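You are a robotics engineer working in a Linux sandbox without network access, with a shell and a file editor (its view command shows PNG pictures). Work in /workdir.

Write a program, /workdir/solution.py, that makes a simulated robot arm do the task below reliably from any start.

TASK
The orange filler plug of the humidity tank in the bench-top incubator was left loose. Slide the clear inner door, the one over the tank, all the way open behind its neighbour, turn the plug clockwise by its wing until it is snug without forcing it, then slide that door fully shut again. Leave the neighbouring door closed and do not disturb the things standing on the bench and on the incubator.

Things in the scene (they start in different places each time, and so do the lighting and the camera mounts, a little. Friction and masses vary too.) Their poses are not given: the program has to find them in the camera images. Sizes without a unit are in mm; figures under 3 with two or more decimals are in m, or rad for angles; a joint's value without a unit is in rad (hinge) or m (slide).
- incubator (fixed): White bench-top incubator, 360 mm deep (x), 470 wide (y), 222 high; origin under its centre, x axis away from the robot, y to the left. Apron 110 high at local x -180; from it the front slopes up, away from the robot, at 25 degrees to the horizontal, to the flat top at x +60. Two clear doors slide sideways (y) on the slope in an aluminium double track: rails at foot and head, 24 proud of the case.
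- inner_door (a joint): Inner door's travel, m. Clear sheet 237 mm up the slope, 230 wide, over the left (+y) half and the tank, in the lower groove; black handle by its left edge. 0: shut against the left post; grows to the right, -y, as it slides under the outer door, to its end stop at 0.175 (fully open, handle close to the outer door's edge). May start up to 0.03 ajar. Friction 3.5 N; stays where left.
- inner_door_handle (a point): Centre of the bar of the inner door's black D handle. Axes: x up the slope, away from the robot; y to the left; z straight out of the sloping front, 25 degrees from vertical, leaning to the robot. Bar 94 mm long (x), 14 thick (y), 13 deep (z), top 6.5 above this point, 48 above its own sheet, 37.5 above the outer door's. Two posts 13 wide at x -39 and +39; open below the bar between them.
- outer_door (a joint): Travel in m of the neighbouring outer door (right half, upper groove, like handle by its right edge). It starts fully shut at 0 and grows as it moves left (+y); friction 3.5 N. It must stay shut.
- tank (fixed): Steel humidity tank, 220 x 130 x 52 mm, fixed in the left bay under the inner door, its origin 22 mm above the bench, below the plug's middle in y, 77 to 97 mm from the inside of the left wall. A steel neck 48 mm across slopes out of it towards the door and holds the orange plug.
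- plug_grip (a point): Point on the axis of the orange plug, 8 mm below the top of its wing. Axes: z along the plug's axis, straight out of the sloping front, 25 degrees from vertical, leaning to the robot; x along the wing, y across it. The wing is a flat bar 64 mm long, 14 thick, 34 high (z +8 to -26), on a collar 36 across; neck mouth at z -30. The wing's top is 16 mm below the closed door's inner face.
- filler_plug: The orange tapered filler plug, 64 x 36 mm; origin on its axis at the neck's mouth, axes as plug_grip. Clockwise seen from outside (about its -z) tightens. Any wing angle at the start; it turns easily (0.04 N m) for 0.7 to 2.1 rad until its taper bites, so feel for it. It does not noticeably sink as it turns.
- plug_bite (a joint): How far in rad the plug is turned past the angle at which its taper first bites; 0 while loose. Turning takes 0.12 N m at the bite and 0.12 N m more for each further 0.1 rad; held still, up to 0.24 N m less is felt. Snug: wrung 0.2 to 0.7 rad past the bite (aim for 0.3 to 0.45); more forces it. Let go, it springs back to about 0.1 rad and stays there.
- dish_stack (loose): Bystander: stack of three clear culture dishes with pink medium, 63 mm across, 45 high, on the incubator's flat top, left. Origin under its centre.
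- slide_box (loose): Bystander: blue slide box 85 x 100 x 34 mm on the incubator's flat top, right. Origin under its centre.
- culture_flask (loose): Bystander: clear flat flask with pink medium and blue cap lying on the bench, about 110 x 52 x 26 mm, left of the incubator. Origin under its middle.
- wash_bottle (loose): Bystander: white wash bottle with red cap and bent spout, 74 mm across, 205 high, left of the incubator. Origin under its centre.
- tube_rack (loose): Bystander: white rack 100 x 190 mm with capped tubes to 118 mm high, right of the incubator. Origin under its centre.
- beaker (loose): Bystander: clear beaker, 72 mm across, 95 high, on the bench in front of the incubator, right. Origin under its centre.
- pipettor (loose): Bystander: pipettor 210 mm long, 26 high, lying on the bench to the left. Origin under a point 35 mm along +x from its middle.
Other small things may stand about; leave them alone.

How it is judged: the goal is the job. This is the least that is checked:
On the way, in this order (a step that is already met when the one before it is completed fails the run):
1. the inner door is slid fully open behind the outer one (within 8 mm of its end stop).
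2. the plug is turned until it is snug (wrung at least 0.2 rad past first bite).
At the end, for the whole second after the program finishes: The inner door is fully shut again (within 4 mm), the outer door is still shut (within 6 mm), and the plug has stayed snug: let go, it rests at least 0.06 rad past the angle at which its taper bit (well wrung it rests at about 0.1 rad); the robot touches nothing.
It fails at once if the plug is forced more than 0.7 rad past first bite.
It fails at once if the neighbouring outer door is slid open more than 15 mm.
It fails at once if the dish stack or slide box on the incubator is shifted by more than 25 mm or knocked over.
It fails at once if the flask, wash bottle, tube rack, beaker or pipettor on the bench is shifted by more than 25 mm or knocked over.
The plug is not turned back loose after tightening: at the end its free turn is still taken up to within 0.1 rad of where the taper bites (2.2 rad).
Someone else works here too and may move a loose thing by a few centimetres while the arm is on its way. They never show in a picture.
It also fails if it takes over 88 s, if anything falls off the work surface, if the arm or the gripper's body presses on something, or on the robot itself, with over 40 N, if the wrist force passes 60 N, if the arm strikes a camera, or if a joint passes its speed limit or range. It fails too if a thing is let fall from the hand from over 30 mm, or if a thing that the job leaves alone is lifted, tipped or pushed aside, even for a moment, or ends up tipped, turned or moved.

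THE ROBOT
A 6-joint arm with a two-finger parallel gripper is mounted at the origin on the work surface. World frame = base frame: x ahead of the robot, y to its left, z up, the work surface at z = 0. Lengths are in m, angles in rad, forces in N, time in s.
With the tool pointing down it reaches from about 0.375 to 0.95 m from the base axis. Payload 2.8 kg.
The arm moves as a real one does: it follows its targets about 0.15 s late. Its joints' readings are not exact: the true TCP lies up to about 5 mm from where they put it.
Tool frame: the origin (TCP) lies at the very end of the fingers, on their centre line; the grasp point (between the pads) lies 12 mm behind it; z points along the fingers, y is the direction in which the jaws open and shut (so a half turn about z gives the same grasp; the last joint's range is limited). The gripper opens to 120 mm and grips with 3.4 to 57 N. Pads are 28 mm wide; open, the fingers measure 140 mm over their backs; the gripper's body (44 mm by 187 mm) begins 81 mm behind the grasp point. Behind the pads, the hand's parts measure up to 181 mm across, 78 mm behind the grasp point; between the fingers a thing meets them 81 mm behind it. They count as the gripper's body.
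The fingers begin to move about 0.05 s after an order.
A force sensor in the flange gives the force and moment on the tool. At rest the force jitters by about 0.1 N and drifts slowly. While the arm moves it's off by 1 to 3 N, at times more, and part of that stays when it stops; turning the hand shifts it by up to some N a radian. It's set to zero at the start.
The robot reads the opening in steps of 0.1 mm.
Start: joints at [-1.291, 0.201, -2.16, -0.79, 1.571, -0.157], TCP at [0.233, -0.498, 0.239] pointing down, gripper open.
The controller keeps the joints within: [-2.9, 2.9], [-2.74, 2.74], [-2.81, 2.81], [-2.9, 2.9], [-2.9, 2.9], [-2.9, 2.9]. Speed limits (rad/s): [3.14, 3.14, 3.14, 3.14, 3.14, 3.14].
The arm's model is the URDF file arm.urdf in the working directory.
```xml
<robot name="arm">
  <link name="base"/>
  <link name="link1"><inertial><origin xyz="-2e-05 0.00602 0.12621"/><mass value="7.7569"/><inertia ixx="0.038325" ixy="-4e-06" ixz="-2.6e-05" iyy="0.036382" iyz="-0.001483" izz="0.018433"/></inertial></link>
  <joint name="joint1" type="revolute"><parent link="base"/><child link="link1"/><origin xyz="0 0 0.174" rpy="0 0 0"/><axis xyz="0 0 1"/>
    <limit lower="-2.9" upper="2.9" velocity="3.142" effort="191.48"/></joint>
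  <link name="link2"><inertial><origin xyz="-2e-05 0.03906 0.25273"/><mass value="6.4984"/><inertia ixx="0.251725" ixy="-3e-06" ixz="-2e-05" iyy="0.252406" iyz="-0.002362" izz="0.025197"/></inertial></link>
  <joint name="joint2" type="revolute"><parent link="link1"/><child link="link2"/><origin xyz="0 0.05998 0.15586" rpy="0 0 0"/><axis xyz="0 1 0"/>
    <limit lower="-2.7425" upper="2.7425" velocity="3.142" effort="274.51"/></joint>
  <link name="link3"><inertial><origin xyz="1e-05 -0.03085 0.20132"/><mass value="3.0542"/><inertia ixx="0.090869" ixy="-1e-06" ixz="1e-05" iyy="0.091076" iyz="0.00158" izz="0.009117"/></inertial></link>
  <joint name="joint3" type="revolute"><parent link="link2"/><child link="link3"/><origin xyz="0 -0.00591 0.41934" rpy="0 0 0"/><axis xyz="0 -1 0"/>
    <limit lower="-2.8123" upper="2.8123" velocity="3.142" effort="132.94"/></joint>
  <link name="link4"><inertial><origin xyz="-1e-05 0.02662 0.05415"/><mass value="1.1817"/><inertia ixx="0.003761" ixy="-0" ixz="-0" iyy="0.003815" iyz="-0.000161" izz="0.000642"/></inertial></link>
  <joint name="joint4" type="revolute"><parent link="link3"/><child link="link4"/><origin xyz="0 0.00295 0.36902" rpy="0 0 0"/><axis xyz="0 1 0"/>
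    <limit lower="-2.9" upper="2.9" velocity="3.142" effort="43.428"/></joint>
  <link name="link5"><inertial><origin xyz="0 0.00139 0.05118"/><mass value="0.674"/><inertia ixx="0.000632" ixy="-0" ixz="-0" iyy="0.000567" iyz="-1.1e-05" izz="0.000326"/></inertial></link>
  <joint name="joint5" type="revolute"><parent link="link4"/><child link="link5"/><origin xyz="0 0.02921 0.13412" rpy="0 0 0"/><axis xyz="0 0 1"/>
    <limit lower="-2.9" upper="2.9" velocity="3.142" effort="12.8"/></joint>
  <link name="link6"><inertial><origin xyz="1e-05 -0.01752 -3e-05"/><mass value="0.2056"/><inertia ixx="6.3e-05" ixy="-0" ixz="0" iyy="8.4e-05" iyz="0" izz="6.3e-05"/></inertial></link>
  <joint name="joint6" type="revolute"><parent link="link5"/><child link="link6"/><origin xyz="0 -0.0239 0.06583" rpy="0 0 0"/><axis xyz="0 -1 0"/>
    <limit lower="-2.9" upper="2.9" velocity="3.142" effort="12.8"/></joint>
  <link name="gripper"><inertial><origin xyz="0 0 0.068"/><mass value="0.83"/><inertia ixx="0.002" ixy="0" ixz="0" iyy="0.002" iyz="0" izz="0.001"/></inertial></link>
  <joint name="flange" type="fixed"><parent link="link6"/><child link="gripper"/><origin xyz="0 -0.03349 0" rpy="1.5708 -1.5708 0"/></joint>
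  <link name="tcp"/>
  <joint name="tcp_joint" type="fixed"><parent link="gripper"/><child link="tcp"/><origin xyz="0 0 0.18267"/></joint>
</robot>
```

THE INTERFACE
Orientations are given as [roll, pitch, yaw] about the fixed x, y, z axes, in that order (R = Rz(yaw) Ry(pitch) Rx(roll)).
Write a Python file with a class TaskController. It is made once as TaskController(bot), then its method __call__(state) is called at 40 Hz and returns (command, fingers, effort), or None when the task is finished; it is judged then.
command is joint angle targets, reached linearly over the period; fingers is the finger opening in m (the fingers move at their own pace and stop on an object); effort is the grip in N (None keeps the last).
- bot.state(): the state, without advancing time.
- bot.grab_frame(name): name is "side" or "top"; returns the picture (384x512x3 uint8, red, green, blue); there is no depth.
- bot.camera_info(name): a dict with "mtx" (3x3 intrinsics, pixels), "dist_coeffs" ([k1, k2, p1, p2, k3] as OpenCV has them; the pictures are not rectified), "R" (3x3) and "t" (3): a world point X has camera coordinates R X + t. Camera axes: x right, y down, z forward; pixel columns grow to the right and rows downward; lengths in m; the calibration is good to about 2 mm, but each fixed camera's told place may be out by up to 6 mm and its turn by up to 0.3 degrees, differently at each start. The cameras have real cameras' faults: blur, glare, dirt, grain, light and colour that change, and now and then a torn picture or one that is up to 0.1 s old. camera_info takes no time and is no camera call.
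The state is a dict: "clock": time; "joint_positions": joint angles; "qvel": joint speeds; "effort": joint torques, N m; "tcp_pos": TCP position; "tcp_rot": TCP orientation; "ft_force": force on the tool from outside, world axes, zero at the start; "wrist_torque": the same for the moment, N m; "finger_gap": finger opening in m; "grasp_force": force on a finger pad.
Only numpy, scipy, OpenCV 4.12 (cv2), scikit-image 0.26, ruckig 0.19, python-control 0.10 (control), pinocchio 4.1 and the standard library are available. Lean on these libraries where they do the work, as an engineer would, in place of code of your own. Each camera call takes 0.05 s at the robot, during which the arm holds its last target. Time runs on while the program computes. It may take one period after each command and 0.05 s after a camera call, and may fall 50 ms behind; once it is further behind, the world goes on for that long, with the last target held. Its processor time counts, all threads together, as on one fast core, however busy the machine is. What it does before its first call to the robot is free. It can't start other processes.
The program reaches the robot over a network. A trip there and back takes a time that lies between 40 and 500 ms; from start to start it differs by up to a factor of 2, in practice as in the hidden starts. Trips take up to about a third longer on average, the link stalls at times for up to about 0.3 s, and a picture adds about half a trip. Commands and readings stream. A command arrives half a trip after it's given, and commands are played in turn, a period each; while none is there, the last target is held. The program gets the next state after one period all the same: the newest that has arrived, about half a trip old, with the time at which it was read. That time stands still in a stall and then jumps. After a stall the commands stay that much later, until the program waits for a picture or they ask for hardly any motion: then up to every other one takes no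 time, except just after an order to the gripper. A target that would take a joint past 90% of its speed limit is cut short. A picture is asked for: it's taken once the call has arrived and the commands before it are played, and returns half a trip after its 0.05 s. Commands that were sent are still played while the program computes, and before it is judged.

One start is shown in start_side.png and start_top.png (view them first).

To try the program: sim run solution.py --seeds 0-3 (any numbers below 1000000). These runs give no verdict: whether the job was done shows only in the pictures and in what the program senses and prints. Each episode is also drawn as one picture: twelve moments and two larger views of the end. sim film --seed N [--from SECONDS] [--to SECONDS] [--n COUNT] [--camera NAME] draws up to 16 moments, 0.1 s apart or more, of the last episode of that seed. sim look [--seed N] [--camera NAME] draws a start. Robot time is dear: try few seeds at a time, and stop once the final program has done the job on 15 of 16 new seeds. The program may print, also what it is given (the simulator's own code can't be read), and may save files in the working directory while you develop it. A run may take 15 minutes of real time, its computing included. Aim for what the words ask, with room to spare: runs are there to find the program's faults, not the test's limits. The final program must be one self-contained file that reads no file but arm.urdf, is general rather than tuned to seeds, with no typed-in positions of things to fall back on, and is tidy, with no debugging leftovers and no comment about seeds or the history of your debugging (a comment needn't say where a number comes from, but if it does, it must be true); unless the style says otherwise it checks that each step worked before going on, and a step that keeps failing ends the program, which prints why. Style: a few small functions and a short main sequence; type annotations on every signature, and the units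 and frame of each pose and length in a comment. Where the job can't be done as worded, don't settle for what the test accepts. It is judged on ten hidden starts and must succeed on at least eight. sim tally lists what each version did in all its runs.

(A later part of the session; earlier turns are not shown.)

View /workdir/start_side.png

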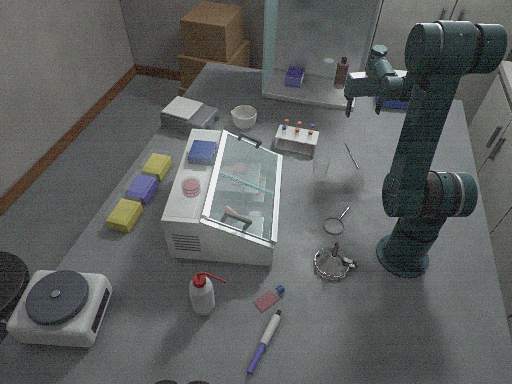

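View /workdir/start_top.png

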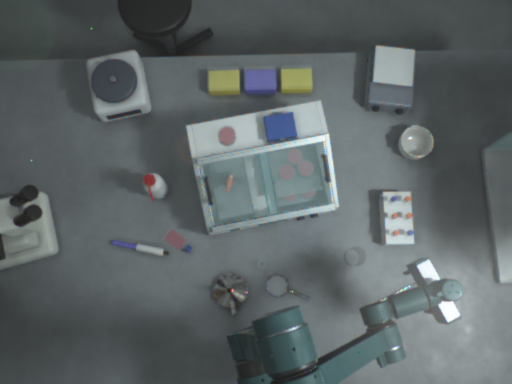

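```bash
cd /workdir; cat > dev/vis.py <<'E'
import pickle,numpy as np,cv2,time
from scipy import ndimage, optimize
from scipy.spatial.transform import Rotation as Rot
def project(info,P):
    c=P@info['R'].T+info['t']; K=info['mtx']
    return c[...,:2]/c[...,2:]*K[[0,1],[0,1]]+K[:2,2]
def sample(im,px): return ndimage.map_coordinates(im,[px[...,1],px[...,0]],order=1,mode='nearest')
def place(pose,P):
    pose=np.asarray(pose)[...,None,:]; c,s=np.cos(pose[...,2]),np.sin(pose[...,2])
    return np.stack([pose[...,0]+c*P[:,0]-s*P[:,1],pose[...,1]+s*P[:,0]+c*P[:,1],0*c+P[:,2]],-1)
W=.235
OUT=dict(top=[(-.18,W,.11),(.06,W,.222),(.18,W,.222),(.18,-W,.222),(.06,-W,.222),(-.18,-W,.11),(-.18,W,.11)],
 side=[(-.18,W,.11),(-.18,W,.01),(.18,W,.01),(.18,W,.222),(.18,-W,.222),(.06,-W,.222)])
def pts(n,step):
    P=[];T=[]
    o=np.array(OUT[n])
    for a,b in zip(o,o[1:]):
        L=np.linalg.norm(b-a);k=max(2,int(L/step));P+=list(a+(b-a)*((np.arange(k)+.5)/k)[:,None]);T+=[(b-a)/L]*k
    return np.array(P),np.array(T)
def scorer(im,info,n,sig,step):
    g=np.log(im.mean(2)+10)
    gx=ndimage.gaussian_filter(g,sig,order=(0,1))*sig;gy=ndimage.gaussian_filter(g,sig,order=(1,0))*sig
    P,T=pts(n,step)
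    def f(pose):
        a=project(info,place(pose,P));t=project(info,place(pose,P+.001*T))-a;t/=np.linalg.norm(t,axis=-1,keepdims=True)
        return np.tanh((-t[...,1]*sample(gx,a)+t[...,0]*sample(gy,a))/.2).mean(-1)
    return f
def refine(f,p):
    r=optimize.minimize(lambda p:-f(p),p,method='Nelder-Mead',options=dict(initial_simplex=p+np.vstack([np.zeros(3),np.diag([.004,.004,.015])]),xatol=1e-4,fatol=1e-5));return r.x,-r.fun
S=np.radians(25);RS=Rot.from_euler('y',-S).as_matrix();O=np.array([-.18,0,.11])
def rect(im,info,pose,P):
    px=project(info,place(pose,P.reshape(-1,3))).reshape(*P.shape[:2],2).astype(np.float32)
    return cv2.remap(im.astype(np.float32),px,None,cv2.INTER_CUBIC)
if __name__=='__main__':
  res={};A=[];B=[];C=[]
  for s in range(8):
    d=pickle.load(open(f'data/s{s}.pkl','rb'));im={n:np.median(d[n],0) for n in OUT}
    t=time.time()
    G=np.stack(np.meshgrid(np.arange(.35,.95,.02),np.arange(-.4,.4,.02),np.arange(-.6,.61,.06)),-1).reshape(-1,3)
    sc=sum(scorer(im[n],d[n+'_info'],n,3,.04)(G) for n in OUT);p0=G[sc.argmax()]
    r={}
    for n in OUT:
        p=p0
        for sig in (3,1): p,v=refine(scorer(im[n],d[n+'_info'],n,sig,.006),p)
        r[n]=p;print(s,n,p.round(4),round(v,2),end=' | ')
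    print((r['top']-r['side']).round(4),time.time()-t)
    res[s]=r
    u,y=np.meshgrid(np.arange(.3,-.03,-.001),np.arange(.26,-.26,-.001),indexing='ij')
    A.append(rect(im['top'],d['top_info'],r['top'],np.stack([u,y,0*u+.055],-1)@RS.T+O))
    B.append(rect(im['side'],d['side_info'],r['side'],np.stack([u,y,0*u+.055],-1)@RS.T+O))
    o=[]
    for n,(x0,y0,x1,y1) in dict(top=(170,90,370,270),side=(140,100,330,280)).items():
        v=cv2.resize(im[n][y0:y1,x0:x1].astype(np.uint8),None,fx=5,fy=5,interpolation=cv2.INTER_CUBIC)
        for q in (project(d[n+'_info'],place(r[n],pts(n,.01)[0]))-[x0,y0]+.5)*5-.5: cv2.circle(v,tuple(np.round(q).astype(int)),1,(255,0,0),-1)
        o.append(v)
    C.append(np.hstack(o))
  pickle.dump(res,open('dev/poses.pkl','wb'))
  cv2.imwrite('dev/a.png',np.vstack([np.hstack([A[i],B[i],A[i+4],B[i+4]]) for i in range(4)])[...,::-1].clip(0,255).astype(np.uint8))
  cv2.imwrite('dev/b.png',np.vstack(C[:2])[...,::-1])
E
python3 dev/vis.py
```

View /workdir/dev/a.png

View /workdir/dev/b.png

```text
0 top [ 0.6486 -0.1062 -0.18  ] 0.43 | 0 side [ 0.6405 -0.1054 -0.1644] 0.41 | [ 0.008  -0.0007 -0.0157] 0.33058619499206543
1 top [ 0.628  -0.0171  0.1585] 0.62 | 1 side [ 0.6386 -0.0289  0.1603] 0.7 | [-0.0106  0.0118 -0.0018] 0.28269004821777344
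2 top [ 0.6288 -0.1055 -0.1501] 0.58 | 2 side [ 0.6307 -0.1022 -0.1422] 0.55 | [-0.0019 -0.0033 -0.0079] 0.28374385833740234
3 top [ 0.6124 -0.1185  0.0274] 0.48 | 3 side [ 0.616  -0.1183  0.0353] 0.51 | [-0.0036 -0.0002 -0.0079] 0.2897074222564697
4 top [ 0.6488 -0.1143 -0.0546] 0.57 | 4 side [ 0.6499 -0.1186 -0.0411] 0.43 | [-0.001   0.0043 -0.0135] 0.2890770435333252
5 top [ 0.6286 -0.0763  0.161 ] 0.59 | 5 side [ 0.634  -0.0722  0.1639] 0.55 | [-0.0054 -0.0041 -0.0029] 0.28010010719299316
6 top [0.8828 0.1698 0.0293] 0.22 | 6 side [ 8.816e-01  1.672e-01 -5.000e-04] 0.31 | [0.0013 0.0026 0.0298] 0.28178954124450684
7 top [ 0.6468 -0.0331 -0.0995] 0.45 | 7 side [ 0.6463 -0.0317 -0.0854] 0.31 | [ 0.0005 -0.0014 -0.0141] 0.283435583114624
```

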